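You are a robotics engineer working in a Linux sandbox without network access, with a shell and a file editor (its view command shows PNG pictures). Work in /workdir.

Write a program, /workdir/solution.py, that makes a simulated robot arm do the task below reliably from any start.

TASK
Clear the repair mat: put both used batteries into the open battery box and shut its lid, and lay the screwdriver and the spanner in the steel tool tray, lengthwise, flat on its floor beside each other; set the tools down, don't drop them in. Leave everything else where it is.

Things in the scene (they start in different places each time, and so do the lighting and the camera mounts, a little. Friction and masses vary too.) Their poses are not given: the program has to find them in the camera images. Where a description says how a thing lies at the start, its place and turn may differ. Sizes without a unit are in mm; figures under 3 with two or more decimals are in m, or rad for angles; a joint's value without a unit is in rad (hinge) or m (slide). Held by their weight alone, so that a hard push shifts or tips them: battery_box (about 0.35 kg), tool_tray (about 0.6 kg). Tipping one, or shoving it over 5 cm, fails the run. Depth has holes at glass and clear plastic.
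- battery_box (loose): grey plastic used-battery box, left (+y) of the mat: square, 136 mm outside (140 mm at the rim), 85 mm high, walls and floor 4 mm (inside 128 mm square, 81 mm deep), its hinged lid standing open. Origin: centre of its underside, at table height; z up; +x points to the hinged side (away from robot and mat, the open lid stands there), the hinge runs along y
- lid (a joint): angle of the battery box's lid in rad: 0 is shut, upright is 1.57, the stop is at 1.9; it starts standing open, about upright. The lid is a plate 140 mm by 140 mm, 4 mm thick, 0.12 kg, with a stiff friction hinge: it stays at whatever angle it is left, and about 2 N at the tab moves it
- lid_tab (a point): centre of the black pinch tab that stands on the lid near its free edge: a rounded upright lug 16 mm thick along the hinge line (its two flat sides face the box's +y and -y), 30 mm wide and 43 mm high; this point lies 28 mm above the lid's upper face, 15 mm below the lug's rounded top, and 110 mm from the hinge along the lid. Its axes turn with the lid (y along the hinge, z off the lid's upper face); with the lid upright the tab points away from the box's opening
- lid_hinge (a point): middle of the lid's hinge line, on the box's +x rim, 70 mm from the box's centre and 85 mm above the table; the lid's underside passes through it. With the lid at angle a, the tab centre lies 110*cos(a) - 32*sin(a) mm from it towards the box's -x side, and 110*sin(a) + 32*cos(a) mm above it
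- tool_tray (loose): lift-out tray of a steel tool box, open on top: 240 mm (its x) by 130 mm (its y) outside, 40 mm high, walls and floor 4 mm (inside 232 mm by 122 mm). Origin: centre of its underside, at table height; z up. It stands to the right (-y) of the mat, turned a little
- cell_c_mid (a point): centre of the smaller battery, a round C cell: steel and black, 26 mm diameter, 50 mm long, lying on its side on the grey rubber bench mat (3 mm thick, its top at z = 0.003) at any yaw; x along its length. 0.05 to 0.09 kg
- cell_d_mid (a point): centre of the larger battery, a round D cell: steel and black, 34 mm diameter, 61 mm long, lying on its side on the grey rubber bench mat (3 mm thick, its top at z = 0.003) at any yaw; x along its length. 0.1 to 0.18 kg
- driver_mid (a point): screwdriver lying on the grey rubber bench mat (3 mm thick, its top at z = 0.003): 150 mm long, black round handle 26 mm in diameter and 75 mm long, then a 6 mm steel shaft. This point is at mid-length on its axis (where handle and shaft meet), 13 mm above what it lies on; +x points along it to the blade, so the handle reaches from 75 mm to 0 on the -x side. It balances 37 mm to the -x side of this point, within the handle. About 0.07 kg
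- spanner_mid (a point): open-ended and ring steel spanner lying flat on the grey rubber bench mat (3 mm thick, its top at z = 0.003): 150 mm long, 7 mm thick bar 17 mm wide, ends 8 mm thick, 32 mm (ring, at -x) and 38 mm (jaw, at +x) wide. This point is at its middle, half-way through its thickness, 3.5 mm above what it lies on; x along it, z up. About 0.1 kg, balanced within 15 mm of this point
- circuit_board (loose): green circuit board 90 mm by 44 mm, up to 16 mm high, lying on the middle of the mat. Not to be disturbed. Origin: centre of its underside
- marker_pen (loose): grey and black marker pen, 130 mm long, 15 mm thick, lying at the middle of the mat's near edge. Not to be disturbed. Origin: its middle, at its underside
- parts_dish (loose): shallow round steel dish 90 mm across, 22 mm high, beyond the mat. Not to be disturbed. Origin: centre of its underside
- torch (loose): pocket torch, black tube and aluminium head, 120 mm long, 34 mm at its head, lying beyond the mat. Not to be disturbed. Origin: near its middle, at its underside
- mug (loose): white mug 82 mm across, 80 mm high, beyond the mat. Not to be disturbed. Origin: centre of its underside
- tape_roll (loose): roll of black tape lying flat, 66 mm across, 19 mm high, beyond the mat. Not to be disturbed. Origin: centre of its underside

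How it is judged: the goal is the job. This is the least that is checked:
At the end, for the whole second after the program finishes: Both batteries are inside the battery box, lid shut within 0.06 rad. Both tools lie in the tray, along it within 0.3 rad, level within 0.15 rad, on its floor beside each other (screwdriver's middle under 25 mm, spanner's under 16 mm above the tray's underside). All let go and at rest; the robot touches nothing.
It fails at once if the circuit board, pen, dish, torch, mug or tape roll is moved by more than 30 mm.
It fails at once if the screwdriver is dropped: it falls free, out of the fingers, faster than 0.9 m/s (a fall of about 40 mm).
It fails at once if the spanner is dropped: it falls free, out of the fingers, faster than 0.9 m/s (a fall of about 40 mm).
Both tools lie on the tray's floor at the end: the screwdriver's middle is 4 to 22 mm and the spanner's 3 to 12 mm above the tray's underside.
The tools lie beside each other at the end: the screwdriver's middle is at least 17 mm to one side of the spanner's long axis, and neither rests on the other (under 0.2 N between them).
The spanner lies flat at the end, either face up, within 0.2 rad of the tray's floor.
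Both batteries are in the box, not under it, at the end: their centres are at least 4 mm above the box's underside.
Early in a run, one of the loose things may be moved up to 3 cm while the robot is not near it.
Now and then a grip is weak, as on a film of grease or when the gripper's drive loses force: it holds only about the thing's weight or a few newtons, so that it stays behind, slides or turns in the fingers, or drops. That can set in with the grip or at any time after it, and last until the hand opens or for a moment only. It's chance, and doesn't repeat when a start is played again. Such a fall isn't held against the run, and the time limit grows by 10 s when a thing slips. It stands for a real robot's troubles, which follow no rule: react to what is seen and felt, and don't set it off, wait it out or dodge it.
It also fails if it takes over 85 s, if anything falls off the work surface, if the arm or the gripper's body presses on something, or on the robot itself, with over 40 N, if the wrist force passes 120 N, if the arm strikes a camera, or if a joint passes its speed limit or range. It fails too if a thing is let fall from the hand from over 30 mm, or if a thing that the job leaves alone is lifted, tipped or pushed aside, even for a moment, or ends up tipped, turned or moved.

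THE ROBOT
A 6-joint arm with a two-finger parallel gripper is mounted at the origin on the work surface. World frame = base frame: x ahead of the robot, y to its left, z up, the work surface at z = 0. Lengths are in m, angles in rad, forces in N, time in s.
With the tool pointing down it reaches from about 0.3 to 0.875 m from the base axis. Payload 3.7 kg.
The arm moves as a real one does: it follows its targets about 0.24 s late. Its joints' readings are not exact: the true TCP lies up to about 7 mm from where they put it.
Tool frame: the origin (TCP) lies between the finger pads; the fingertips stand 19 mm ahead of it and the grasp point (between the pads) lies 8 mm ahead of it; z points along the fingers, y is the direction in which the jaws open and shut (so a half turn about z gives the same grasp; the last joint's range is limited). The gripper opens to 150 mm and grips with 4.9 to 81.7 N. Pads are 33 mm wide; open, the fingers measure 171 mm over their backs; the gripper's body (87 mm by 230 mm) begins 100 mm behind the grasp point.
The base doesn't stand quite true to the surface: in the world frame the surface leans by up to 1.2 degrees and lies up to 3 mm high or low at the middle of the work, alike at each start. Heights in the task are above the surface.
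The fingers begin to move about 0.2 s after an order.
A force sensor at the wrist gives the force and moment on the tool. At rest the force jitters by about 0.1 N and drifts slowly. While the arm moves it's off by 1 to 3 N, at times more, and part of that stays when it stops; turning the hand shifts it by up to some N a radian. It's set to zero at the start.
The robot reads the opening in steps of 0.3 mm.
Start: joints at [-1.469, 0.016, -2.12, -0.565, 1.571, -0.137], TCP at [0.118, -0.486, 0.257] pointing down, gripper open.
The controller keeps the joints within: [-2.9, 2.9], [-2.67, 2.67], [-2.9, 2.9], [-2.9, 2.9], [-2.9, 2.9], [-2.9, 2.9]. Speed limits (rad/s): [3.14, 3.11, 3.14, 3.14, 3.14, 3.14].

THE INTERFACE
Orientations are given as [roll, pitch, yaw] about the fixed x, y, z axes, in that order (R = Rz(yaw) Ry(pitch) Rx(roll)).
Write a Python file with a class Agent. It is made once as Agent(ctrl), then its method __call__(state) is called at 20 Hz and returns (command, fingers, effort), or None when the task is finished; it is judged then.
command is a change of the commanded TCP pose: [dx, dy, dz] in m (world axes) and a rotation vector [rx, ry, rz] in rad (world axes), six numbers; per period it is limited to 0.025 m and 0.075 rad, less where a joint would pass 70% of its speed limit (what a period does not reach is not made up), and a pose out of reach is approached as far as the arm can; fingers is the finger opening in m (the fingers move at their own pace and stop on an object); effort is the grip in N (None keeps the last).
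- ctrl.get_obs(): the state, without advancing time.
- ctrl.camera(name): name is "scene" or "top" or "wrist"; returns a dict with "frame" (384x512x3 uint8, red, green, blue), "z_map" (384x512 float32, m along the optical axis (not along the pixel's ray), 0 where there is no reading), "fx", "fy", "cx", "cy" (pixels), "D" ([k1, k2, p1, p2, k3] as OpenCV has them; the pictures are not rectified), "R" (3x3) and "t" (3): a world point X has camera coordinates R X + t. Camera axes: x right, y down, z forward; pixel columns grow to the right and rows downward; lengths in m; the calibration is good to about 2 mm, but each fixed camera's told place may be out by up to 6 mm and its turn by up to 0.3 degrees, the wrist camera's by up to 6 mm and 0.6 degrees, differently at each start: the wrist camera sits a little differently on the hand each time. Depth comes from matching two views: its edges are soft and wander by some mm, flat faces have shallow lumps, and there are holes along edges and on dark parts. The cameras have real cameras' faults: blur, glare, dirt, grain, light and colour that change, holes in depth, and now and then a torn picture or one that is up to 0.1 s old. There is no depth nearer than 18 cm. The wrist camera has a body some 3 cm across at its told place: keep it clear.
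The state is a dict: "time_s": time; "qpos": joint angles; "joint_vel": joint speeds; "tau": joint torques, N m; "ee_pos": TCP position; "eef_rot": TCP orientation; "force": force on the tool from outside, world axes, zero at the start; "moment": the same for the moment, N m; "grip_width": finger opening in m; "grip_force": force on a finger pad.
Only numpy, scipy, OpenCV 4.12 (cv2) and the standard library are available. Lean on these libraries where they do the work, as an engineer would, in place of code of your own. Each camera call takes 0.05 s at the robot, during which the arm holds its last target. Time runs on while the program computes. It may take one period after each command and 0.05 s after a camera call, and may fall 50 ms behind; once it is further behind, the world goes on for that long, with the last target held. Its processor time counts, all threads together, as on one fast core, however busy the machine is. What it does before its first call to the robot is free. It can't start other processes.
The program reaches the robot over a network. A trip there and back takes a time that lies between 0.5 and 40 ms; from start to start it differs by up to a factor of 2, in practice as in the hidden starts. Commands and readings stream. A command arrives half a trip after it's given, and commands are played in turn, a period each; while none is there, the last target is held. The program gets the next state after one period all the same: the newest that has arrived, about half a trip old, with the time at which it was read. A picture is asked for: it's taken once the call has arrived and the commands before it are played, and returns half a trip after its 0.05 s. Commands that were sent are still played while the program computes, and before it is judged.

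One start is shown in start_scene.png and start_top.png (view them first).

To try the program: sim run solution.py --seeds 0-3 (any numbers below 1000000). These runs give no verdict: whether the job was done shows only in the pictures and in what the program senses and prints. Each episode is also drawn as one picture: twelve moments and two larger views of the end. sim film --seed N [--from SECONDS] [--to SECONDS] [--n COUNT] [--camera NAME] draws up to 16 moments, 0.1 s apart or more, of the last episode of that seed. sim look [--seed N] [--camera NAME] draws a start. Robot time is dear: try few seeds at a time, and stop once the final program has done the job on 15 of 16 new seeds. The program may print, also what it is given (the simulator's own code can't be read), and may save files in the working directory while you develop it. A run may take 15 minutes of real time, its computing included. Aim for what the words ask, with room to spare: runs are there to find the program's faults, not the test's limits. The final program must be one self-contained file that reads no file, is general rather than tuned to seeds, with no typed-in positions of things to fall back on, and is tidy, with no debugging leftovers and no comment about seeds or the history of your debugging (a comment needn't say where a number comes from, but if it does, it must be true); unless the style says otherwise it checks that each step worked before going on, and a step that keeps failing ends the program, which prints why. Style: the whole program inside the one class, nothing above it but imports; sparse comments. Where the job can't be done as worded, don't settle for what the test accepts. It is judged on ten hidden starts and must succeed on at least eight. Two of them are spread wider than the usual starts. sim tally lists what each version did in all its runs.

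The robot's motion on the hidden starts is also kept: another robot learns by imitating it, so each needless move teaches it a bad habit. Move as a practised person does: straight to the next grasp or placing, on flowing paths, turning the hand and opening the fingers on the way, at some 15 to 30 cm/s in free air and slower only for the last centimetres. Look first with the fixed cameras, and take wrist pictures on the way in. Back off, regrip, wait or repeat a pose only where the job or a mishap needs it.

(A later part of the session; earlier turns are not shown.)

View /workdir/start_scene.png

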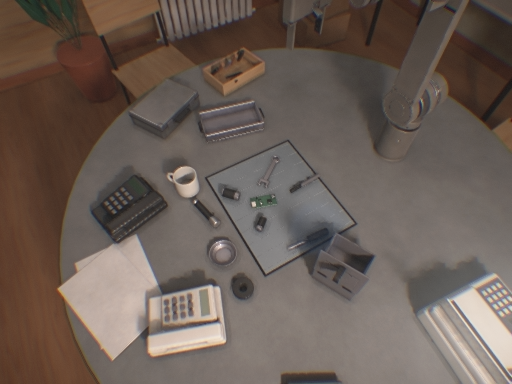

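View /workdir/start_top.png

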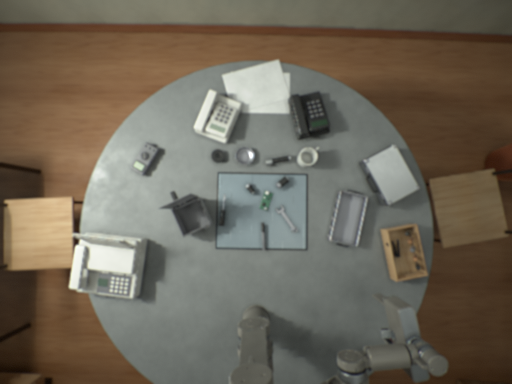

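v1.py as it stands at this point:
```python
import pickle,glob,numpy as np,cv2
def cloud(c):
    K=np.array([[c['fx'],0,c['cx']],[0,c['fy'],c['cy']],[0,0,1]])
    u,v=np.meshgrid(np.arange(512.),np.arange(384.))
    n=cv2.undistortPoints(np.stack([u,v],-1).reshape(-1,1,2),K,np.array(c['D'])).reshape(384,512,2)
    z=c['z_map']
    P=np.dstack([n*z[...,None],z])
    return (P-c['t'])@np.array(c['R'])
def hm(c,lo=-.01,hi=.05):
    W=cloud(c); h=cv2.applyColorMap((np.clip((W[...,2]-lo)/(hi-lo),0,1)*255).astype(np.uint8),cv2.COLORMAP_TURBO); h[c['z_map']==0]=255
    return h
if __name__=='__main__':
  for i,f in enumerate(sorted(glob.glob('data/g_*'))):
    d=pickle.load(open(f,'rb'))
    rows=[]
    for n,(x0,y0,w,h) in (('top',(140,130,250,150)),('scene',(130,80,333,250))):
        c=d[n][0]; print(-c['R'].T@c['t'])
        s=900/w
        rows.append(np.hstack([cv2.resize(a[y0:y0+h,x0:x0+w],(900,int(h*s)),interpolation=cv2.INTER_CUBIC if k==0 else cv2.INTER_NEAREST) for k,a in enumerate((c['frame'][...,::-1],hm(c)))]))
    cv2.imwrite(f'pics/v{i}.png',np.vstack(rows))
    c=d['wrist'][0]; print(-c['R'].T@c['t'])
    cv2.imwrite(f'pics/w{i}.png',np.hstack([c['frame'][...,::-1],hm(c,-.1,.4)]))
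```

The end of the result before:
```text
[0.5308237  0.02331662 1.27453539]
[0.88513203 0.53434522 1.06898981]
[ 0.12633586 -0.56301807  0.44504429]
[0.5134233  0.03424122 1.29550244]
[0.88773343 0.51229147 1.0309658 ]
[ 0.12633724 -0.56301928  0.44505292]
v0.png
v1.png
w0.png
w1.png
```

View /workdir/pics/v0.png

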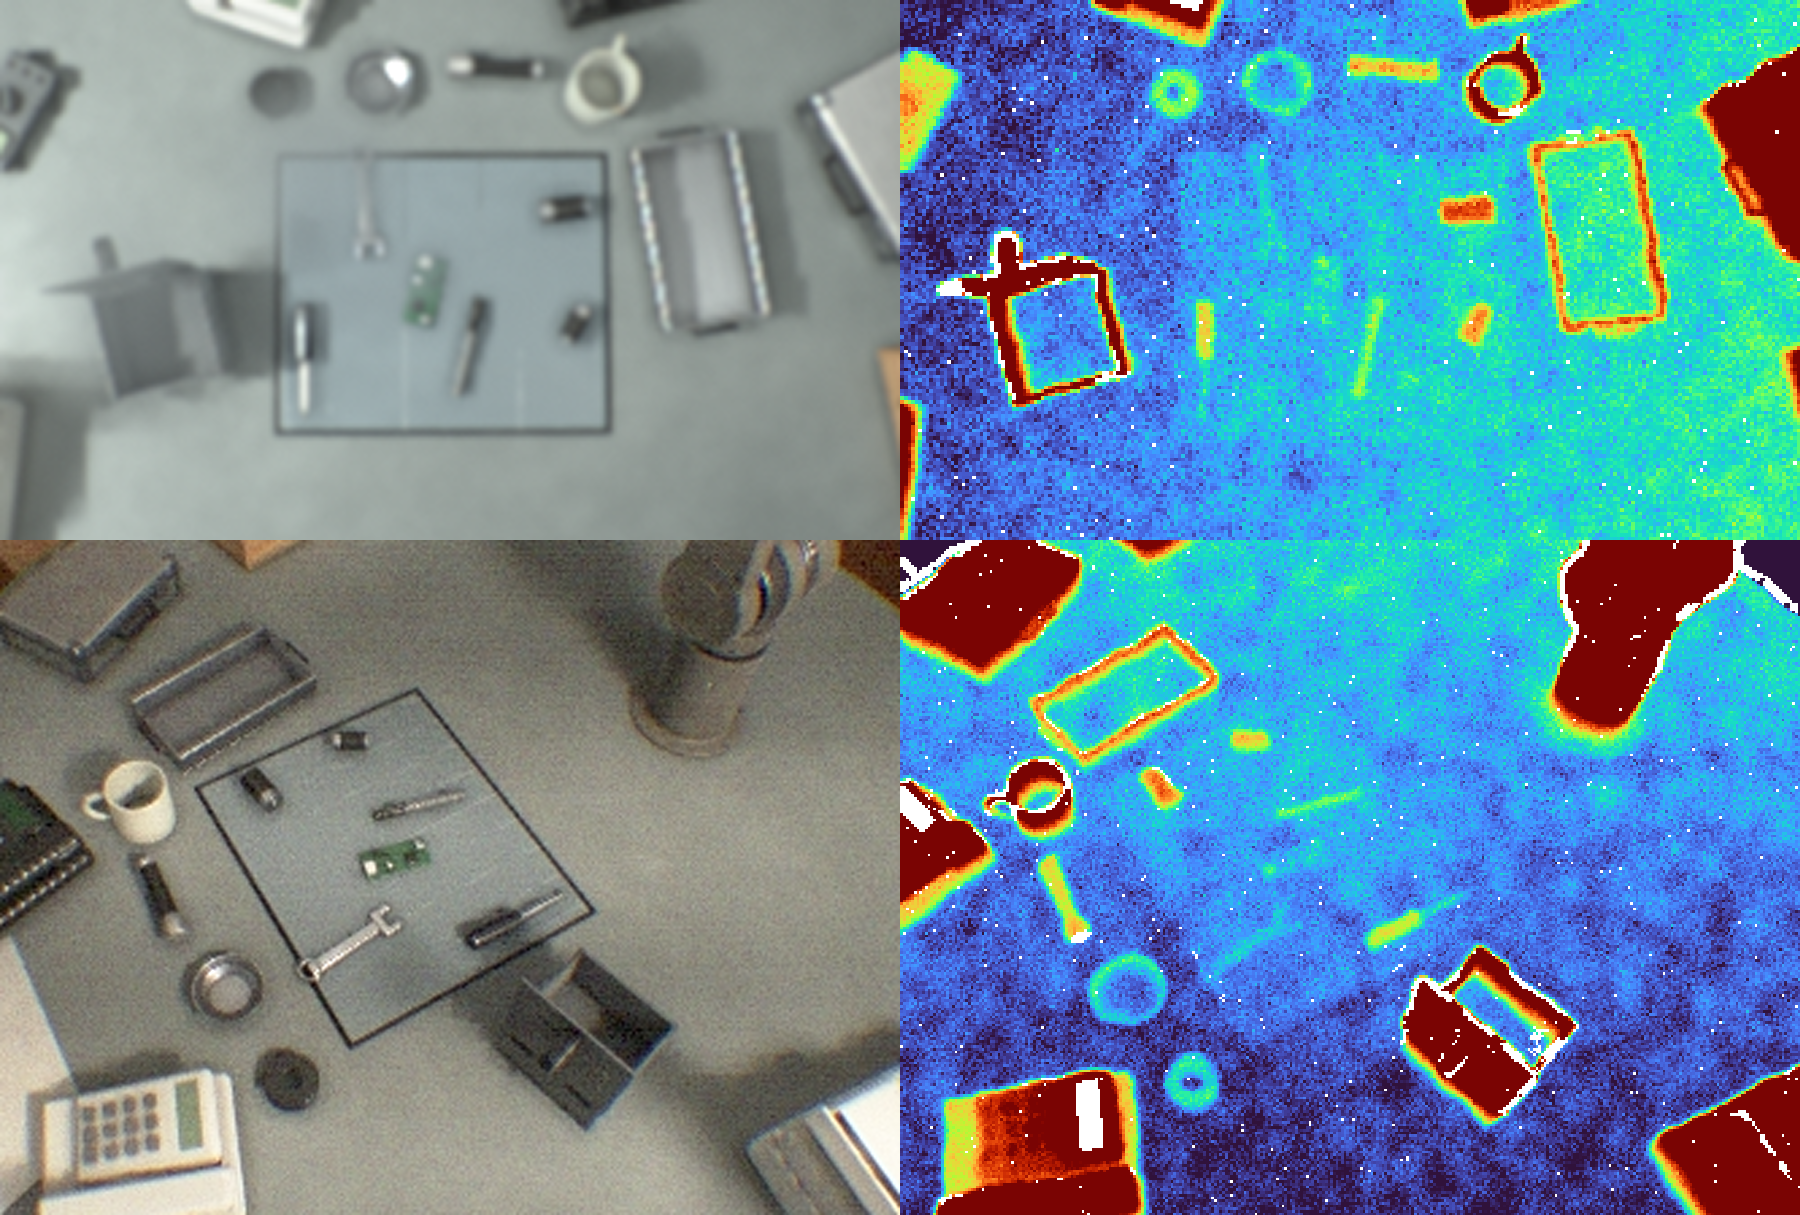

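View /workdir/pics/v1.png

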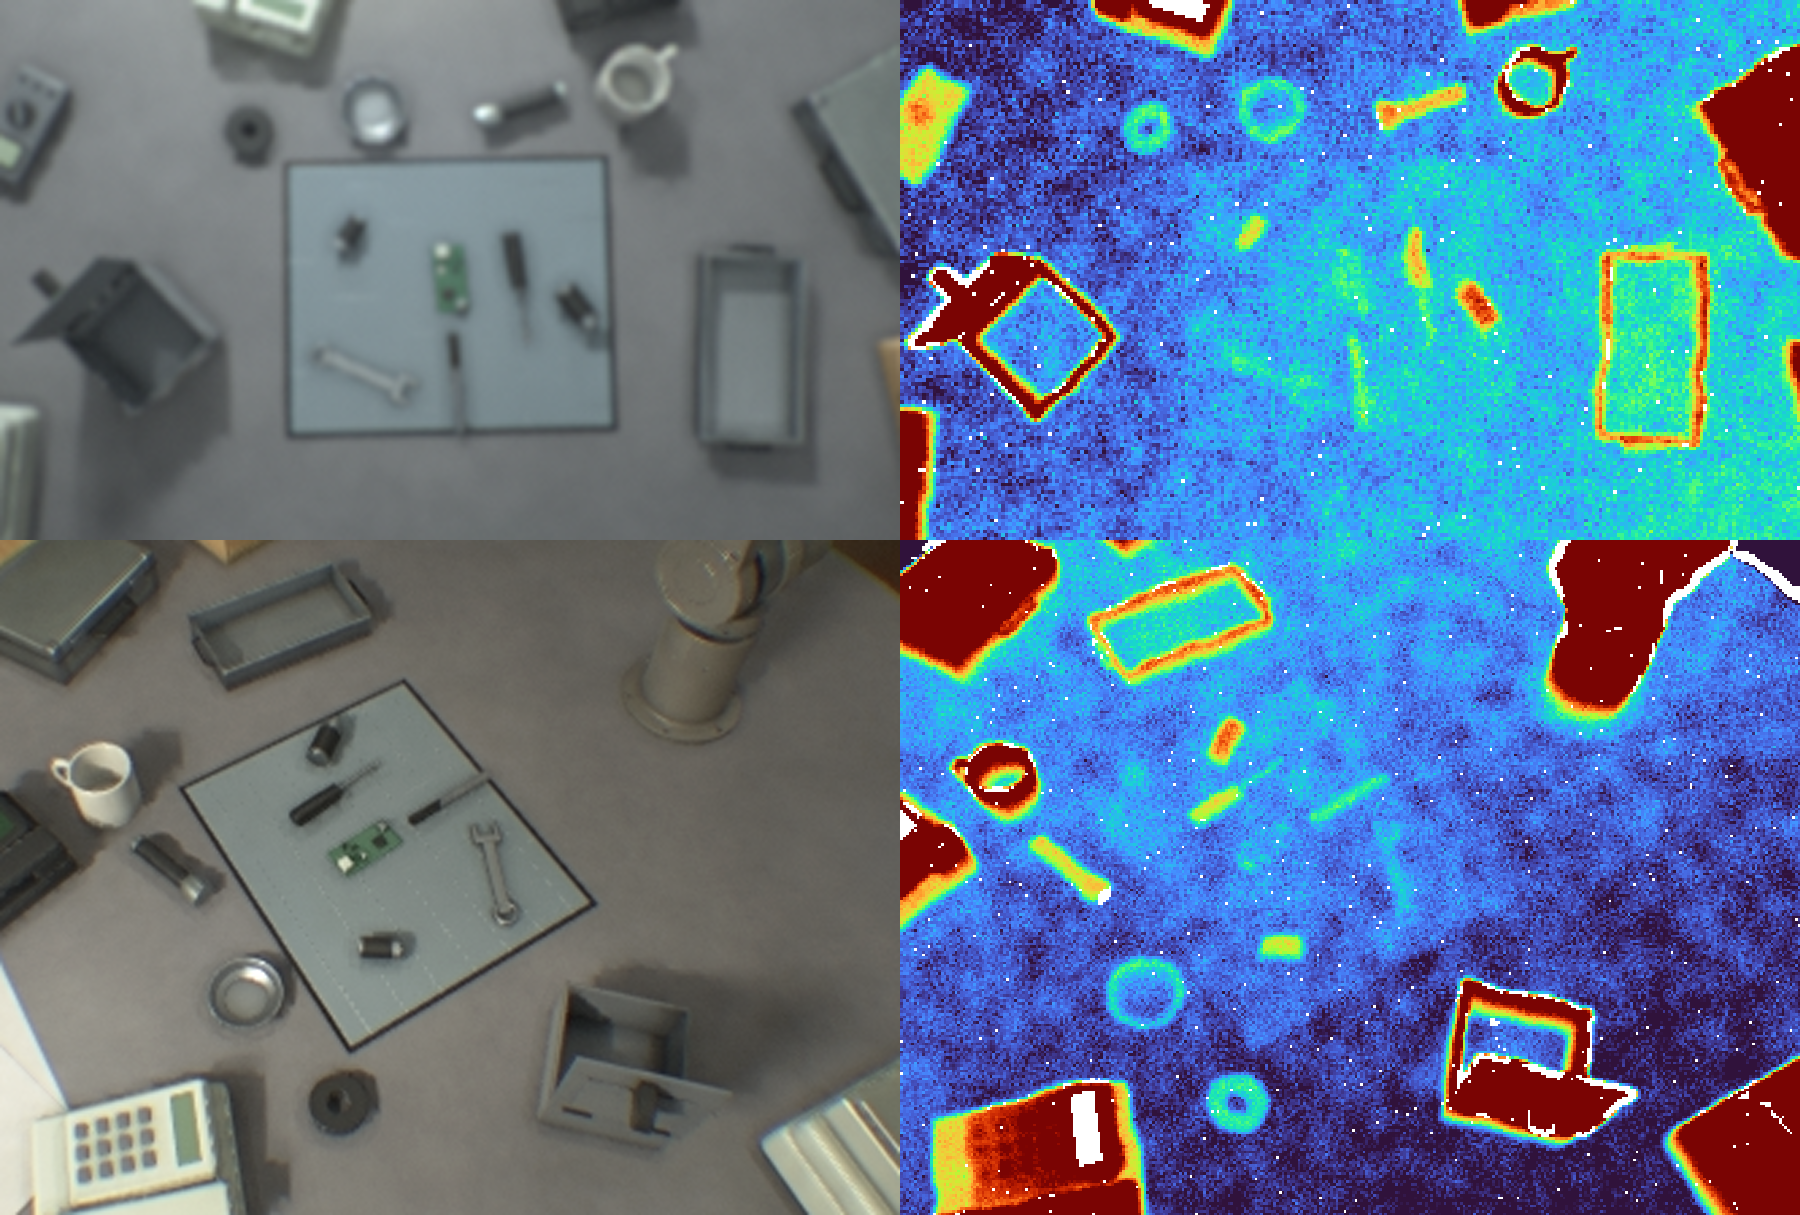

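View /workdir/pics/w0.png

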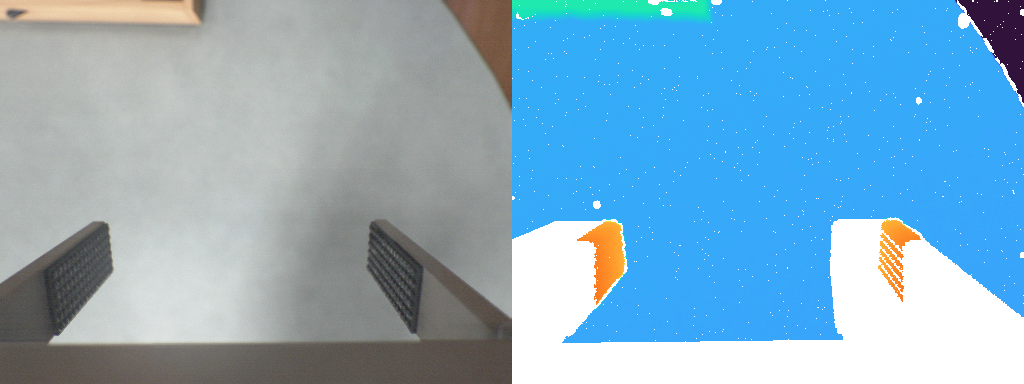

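```bash
cd /workdir; for s in $(seq 2 21); do sim look --seed $s --camera top; done | tail -2; ls pics
```

```text
picture: /workdir/pics/look_19.png
picture: /workdir/pics/look_20.png
look_1.png
look_10.png
look_11.png
look_12.png
look_13.png
look_14.png
look_15.png
look_16.png
look_17.png
look_18.png
look_19.png
look_2.png
look_20.png
look_3.png
look_4.png
look_5.png
look_6.png
look_7.png
look_8.png
look_9.png
v0.png
v1.png
w0.png
w1.png
```

```bash
cd /workdir; python3 -c "
import cv2,numpy as np
I=[cv2.imread(f'pics/look_{i}.png') for i in range(1,21)];print(I[0].shape)
s=I[0].shape[1]/512
T=[cv2.putText(cv2.resize(a[int(135*s):int(285*s),int(135*s):int(395*s)],(480,277),interpolation=cv2.INTER_CUBIC),str(i+2),(5,20),0,.7,(0,0,255),2) for i,a in enumerate(I)]
cv2.imwrite('pics/m.png',np.vstack([np.hstack(T[i:i+4]) for i in range(0,20,4)]))"; rm pics/look_*
```

View /workdir/pics/m.png

```text
(384, 512, 3)
```

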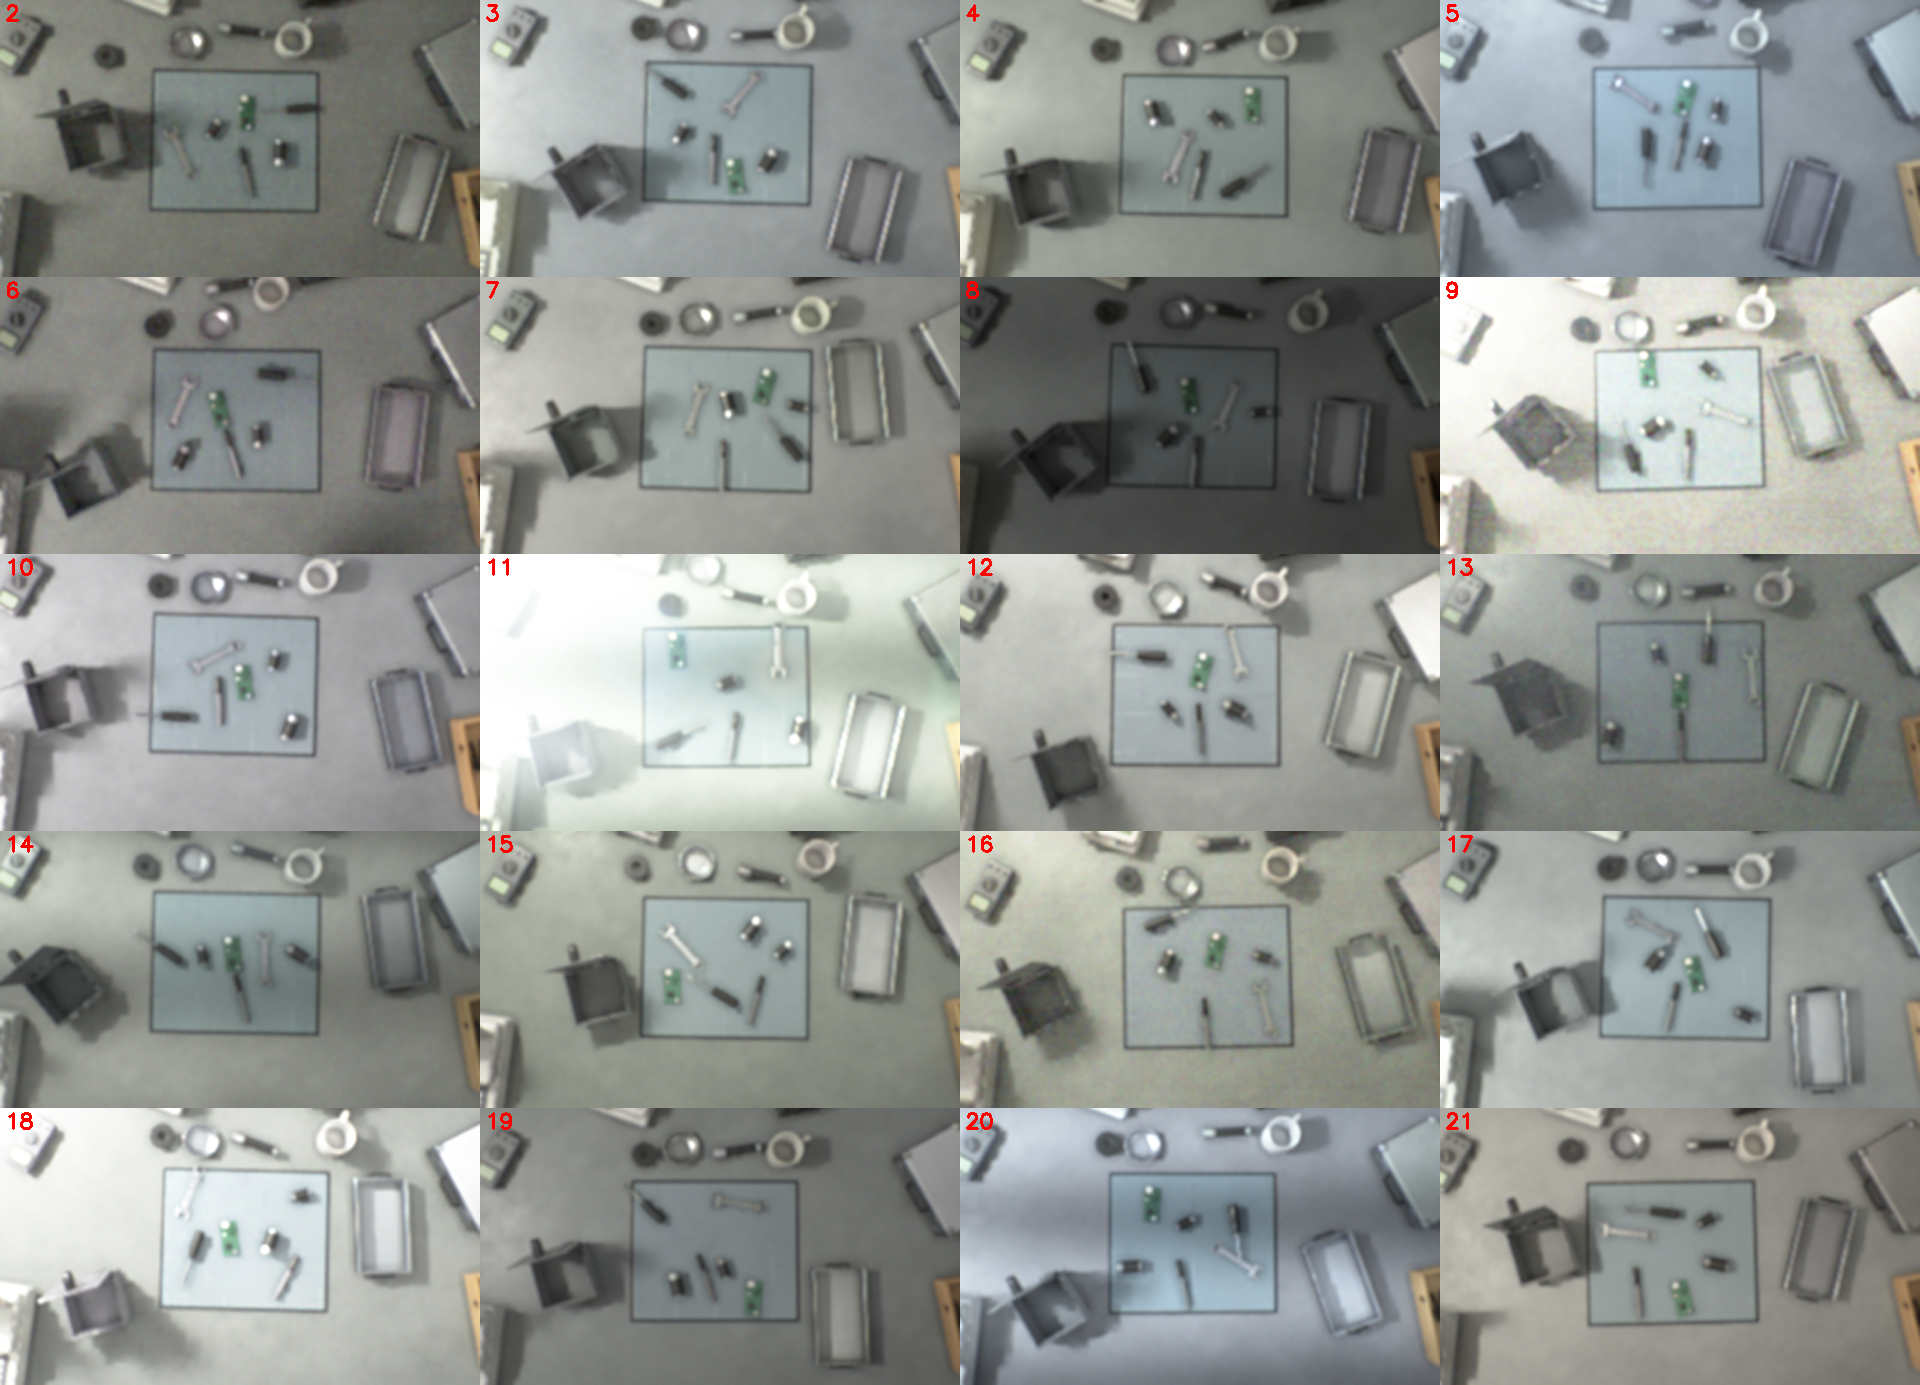

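```bash
cd /workdir; cat > probe.py <<'E'
import numpy as np, pickle, time
from scipy.spatial.transform import Rotation as Ro
class Agent:
    def __init__(s, ctrl):
        s.c=ctrl; s.g=s.run(); s.d={'log':[],'wrist':[]}; s.w=.15
    def __call__(s, st):
        s.st=st
        try:
            r=next(s.g); s.d['log'].append((st,s.p.copy(),s.w)); return r,s.w,20
        except StopIteration:
            pickle.dump(s.d,open('/workdir/data/p_%d.pkl'%(abs(s.d['top'][0]['t'][0])*1e6),'wb'))
    def snap(s,tag):
        a=s.c.get_obs(); c=s.c.camera('wrist'); c['tag']=tag; c['a']=a; c['b']=s.c.get_obs(); s.d['wrist'].append(c)
    def go(s,p,yaw,T,snaps=()):
        p0,y0=s.p.copy(),s.y; n=int(T*20)
        for i in range(1,n+1):
            u=i/n; u=u*u*(3-2*u); q=p0+(np.array(p)-p0)*u; y=y0+(yaw-y0)*u
            r=np.r_[q-s.p,0,0,y-s.y]; s.p,s.y=q,y
            yield r
            if i in snaps: s.snap('mov')
    def wait(s,n):
        for i in range(n): yield np.zeros(6)
    def run(s):
        s.p=s.st['ee_pos'].copy(); s.y=s.st['eef_rot'][2]; s.d['st']=s.st
        for n in ['scene','top']: s.d[n]=[s.c.camera(n) for _ in range(3)]
        s.snap('start'); s.w=.06
        yield from s.go([.48,-.33,.16],-.3,2,(30,)); yield from s.wait(10); s.snap('tray')
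        yield from s.go([.52,0,.16],0,1.6,(16,)); yield from s.wait(10); s.snap('mat')
        yield from s.go([.5,0.03,.07],.6,1,(14,)); yield from s.wait(10); s.snap('low')
        yield from s.go([.34,-.13,.06],0,1.2)
        yield from s.go([.34,-.13,.042],0,.5);yield from s.wait(10); s.snap('pre')
        f0=s.st['force'][2]
        while s.st['force'][2]-f0<4 and s.p[2]>0:
            s.p[2]-=.0007; yield np.array([0,0,-.0007,0,0,0])
        yield from s.wait(10); s.snap('touch')
        yield from s.go([.34,0,.28],0,1.2); s.w=0
        yield from s.go([.42,.3,.28],.5,1.4); yield from s.wait(10); s.snap('box')
E
sim run probe.py --seeds 19; sim run probe.py --seeds 11;  sim run probe.py --seeds 8; ls -t data
```

```text
seed 19: ran (15.67 s)
  peaks (forces smoothed over 0.04 s; joint_speed as a share of its limit): {'wrist_N': 56.97, 'joint_speed': 0.67}
seed 19 drawn, picture: /workdir/pics/film_3_19.png
1 run
seed 11: ran (15.9 s)
  peaks (forces smoothed over 0.04 s; joint_speed as a share of its limit): {'wrist_N': 74.97, 'joint_speed': 0.67}
seed 11 drawn, picture: /workdir/pics/film_4_11.png
1 run
seed 8: ran (16.09 s)
  peaks (forces smoothed over 0.04 s; joint_speed as a share of its limit): {'wrist_N': 74.9, 'joint_speed': 0.67}
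seed 8 drawn, picture: /workdir/pics/film_5_8.png
1 run
p_24798.pkl
p_25524.pkl
p_2066.pkl
g_1799187631673.pkl
g_1799187631671.pkl
```

```bash
cd /workdir; mv data/p_24798.pkl data/p8.pkl; mv data/p_25524.pkl data/p11.pkl; mv data/p_2066.pkl data/p19.pkl; cat > v2.py <<'E'
from v1 import *
from scipy.spatial.transform import Rotation as Ro
np.set_printoptions(precision=1,suppress=True,linewidth=150)
for s in (19,11,8):
    d=pickle.load(open(f'data/p{s}.pkl','rb'))
    T=[]
    for c in d['wrist']:
        o=[]
        for k in 'ab':
            st=c[k];R=Ro.from_euler('xyz',st['eef_rot']).as_matrix()
            o+= [round(st['time_s'],3),R.T@(-c['R'].T@c['t']-st['ee_pos'])*1000]
        if s==19: print(c['tag'],*o)
        if c['tag'] in('start','tray','mat','low','touch','box'): T.append(np.hstack([c['frame'][...,::-1],hm(c,-.015,.045)]))
    cv2.imwrite(f'pics/w{s}.png',np.vstack([np.hstack(T[i:i+2]) for i in (0,2,4)]))
    L=d['log']
    if s==19:
        for st,p,w in L[:56:3]: print(round(st['time_s'],2),p*1000,st['ee_pos']*1000,st['force'],round(st['grip_width']*1000,1))
    k=np.argmax([l[0]['force'][2]>4 and l[1][2]<.05 for l in L])
    for st,p,w in L[k-3:k+14]: print(round(st['time_s'],2),p*1000,st['ee_pos']*1000,st['force'])
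E
python3 v2.py
```

View /workdir/pics/w19.png

View /workdir/pics/w8.png

View /workdir/pics/film_3_19.png

```text
start 0.458 [  77.    10.4 -187.7] 0.533 [  77.    10.4 -187.7]
mov 2.033 [  69.6   25.2 -191.1] 2.117 [  55.8   47.7 -196.6]
tray 3.117 [  77.1   10.4 -187.7] 3.2 [  76.8   10.6 -187.8]
mov 4.0 [  76.4    3.1 -187.7] 4.075 [  77.8   25.5 -187.7]
mat 5.375 [  77.    10.3 -187.7] 5.458 [  76.9   10.7 -187.7]
mov 6.158 [  77.    11.4 -188.8] 6.242 [  77.1   20.7 -199.5]
low 7.042 [  77.    10.4 -187.7] 7.117 [  77.    10.5 -187.8]
pre 9.317 [  77.    10.5 -187.7] 9.4 [  77.    10.4 -187.8]
touch 11.1 [  77.    10.4 -187.7] 11.183 [  77.    10.5 -187.7]
box 14.283 [  77.1   10.3 -187.7] 14.358 [  76.8   10.7 -187.7]
0.0 [ 118.9 -485.3  257.1] [ 118.3 -485.6  257.3] [0. 0. 0.] 149.9
0.68 [ 128.4 -481.3  254.6] [ 118.3 -485.7  257.4] [-0.1  0.   0.1] 149.9
0.83 [ 147.6 -473.   249.4] [ 120.7 -485.2  257.4] [-0.5  0.   0.1] 142.7
0.98 [ 174.8 -461.3  242.1] [ 131.  -480.7  254.6] [0.6 0.  0.8] 117.7
1.13 [ 208.1 -447.   233.1] [ 150.  -472.7  250.1] [ 0.5 -0.7  0.5] 91.2
1.28 [ 245.6 -430.9  223. ] [ 176.3 -461.7  243. ] [ 0.1  0.3 -1.3] 65.6
1.43 [ 285.6 -413.6  212.3] [ 208.6 -448.1  234.4] [ 0.7 -0.9 -0.9] 60.2
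1.58 [ 326.2 -396.2  201.4] [ 245.2 -432.6  224.6] [-0.1 -0.2  0.1] 59.9
1.73 [ 365.5 -379.2  190.8] [ 284.2 -415.8  214. ] [-1.  -0.6  0.1] 59.9
1.88 [ 401.9 -363.6  181. ] [ 323.6 -398.   202.6] [-0.1 -0.2 -0.2] 59.9
2.03 [ 433.3 -350.1  172.6] [ 362.3 -381.3  192.3] [ 0.6 -0.6 -1.3] 59.9
2.27 [ 458.  -339.5  165.9] [ 410.4 -359.5  178.8] [-0.4 -0.1 -0.5] 59.9
2.42 [ 474.2 -332.5  161.6] [ 433.2 -350.2  173.2] [-1.8 -0.7 -0.5] 59.9
2.57 [ 480. -330.  160.] [ 454.9 -341.3  167.2] [-1.6 -0.2 -1.8] 59.9
2.72 [ 480. -330.  160.] [ 470.  -334.6  162.8] [ 1.4 -0.4 -0.3] 59.9
2.87 [ 480. -330.  160.] [ 476.7 -331.6  161. ] [-0.1  0.1 -0.1] 59.9
3.02 [ 480. -330.  160.] [ 478.8 -330.8  160.7] [-0.1 -0.4  0.2] 59.9
3.25 [ 480.4 -326.3  160. ] [ 479.7 -330.4  160.4] [-0.6  0.1 -0.2] 59.9
3.4 [ 482.6 -308.3  160. ] [ 480.2 -329.9  160.4] [-0.2 -0.5 -0.1] 59.9
10.45 [ 340.  -130.    26.6] [ 340.  -130.2   31.1] [-0.5 -0.2  0.2]
10.5 [ 340.  -130.    25.9] [ 340.  -130.2   30.4] [-0.6 -0.3 -0. ]
10.55 [ 340.  -130.    25.2] [ 340.  -130.2   29.7] [-0.4 -0.2 -0.2]
10.6 [ 340.  -130.    25.2] [ 340.1 -130.2   29.1] [-2.6  1.   5.6]
10.65 [ 340.  -130.    25.2] [ 340.1 -130.1   28.7] [-8.6  3.5 20.3]
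10.7 [ 340.  -130.    25.2] [ 340.1 -130.    28.5] [-11.4   4.   28.8]
10.75 [ 340.  -130.    25.2] [ 340.1 -130.    28.3] [-14.1   5.   37.4]
10.8 [ 340.  -130.    25.2] [ 340.1 -130.    28.2] [-16.6   5.8  43.6]
10.85 [ 340.  -130.    25.2] [ 340.2 -129.9   28.1] [-17.8   6.3  47. ]
10.9 [ 340.  -130.    25.2] [ 340.1 -129.9   28.1] [-18.8   6.5  49.2]
10.95 [ 340.  -130.    25.2] [ 340.2 -129.9   28. ] [-19.3   6.6  50.6]
11.0 [ 340.  -130.    25.2] [ 340.2 -129.9   28. ] [-19.8   6.9  51.5]
11.05 [ 340.  -130.    25.2] [ 340.2 -129.9   28. ] [-20.    6.8  52.2]
11.1 [ 340.  -129.3   26.5] [ 340.2 -129.9   28. ] [-20.1   7.   52.4]
11.23 [ 340.  -127.4   30.2] [ 340.2 -129.9   28. ] [-20.3   7.   52.8]
11.28 [ 340.  -124.4   36.1] [ 340.2 -129.9   28. ] [-20.2   6.9  52.8]
11.33 [ 340.  -120.4   44.1] [ 340.2 -129.9   28. ] [-19.7   6.9  50.2]
10.69 [ 340.  -130.    22.4] [ 340.  -130.2   26.9] [0.6 0.5 0.3]
10.74 [ 340.  -130.    21.7] [ 340.  -130.2   26.2] [ 0.9  0.3 -0.2]
10.79 [ 340. -130.   21.] [ 340.  -130.2   25.5] [0.4 0.5 0.4]
10.84 [ 340. -130.   21.] [ 340.1 -130.2   25.3] [-7.6  7.7 22.6]
10.89 [ 340. -130.   21.] [ 340.1 -130.3   25.2] [-9.5  9.7 31.1]
10.94 [ 340. -130.   21.] [ 340.1 -130.3   25.1] [-12.9  13.5  42.3]
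10.99 [ 340. -130.   21.] [ 340.1 -130.3   25. ] [-15.2  16.3  51.3]
11.04 [ 340. -130.   21.] [ 340.1 -130.3   25. ] [-17.3  18.1  58.4]
11.09 [ 340. -130.   21.] [ 340.1 -130.3   24.9] [-18.9  18.8  62.2]
11.14 [ 340. -130.   21.] [ 340.1 -130.3   24.9] [-19.6  19.5  64.7]
11.19 [ 340. -130.   21.] [ 340.1 -130.3   24.9] [-20.2  20.2  66.2]
11.24 [ 340. -130.   21.] [ 340.1 -130.3   24.9] [-20.6  20.2  67.3]
11.29 [ 340. -130.   21.] [ 340.1 -130.3   24.9] [-20.9  20.3  68. ]
11.34 [ 340.  -129.3   22.3] [ 340.1 -130.3   24.9] [-21.2  20.4  68.5]
11.47 [ 340.  -127.4   26.1] [ 340.1 -130.3   24.9] [-21.3  20.6  68.7]
11.52 [ 340.  -124.4   32.1] [ 340.1 -130.3   24.9] [-21.1  20.4  68.8]
11.57 [ 340.  -120.4   40.2] [ 340.1 -130.3   24.9] [-20.3  19.3  64.6]
10.85 [ 340.  -130.    22.4] [ 340.  -130.2   27.1] [1.9 0.3 0. ]
10.9 [ 340.  -130.    21.7] [ 340.  -130.2   26.3] [ 2.   0.2 -0.3]
10.95 [ 340. -130.   21.] [ 340.  -130.2   25.7] [1.9 0.3 0. ]
11.0 [ 340. -130.   21.] [ 340.1 -130.3   25.4] [-6.3  7.6 21.6]
11.05 [ 340. -130.   21.] [ 340.1 -130.3   25.3] [-7.1  9.2 29. ]
11.1 [ 340. -130.   21.] [ 340.1 -130.3   25.2] [-11.   13.1  40.6]
11.15 [ 340. -130.   21.] [ 340.1 -130.3   25.1] [-13.6  16.2  49.9]
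11.2 [ 340. -130.   21.] [ 340.1 -130.3   25. ] [-15.9  18.   56.9]
11.25 [ 340. -130.   21.] [ 340.1 -130.3   25. ] [-16.9  19.   61.5]
11.3 [ 340. -130.   21.] [ 340.1 -130.3   24.9] [-17.9  19.6  64.3]
11.35 [ 340. -130.   21.] [ 340.1 -130.3   24.9] [-18.6  19.9  65.8]
11.4 [ 340. -130.   21.] [ 340.1 -130.3   24.9] [-19.   20.4  66.9]
11.45 [ 340. -130.   21.] [ 340.1 -130.3   24.9] [-19.4  20.6  67.5]
11.5 [ 340.  -129.3   22.3] [ 340.1 -130.3   24.9] [-19.5  20.6  68. ]
11.63 [ 340.  -127.4   26.1] [ 340.1 -130.3   24.9] [-19.8  20.7  68.7]
11.68 [ 340.  -124.4   32.1] [ 340.1 -130.3   24.9] [-19.7  20.6  68.8]
11.73 [ 340.  -120.4   40.2] [ 340.1 -130.3   24.9] [-19.   20.2  66.9]
```

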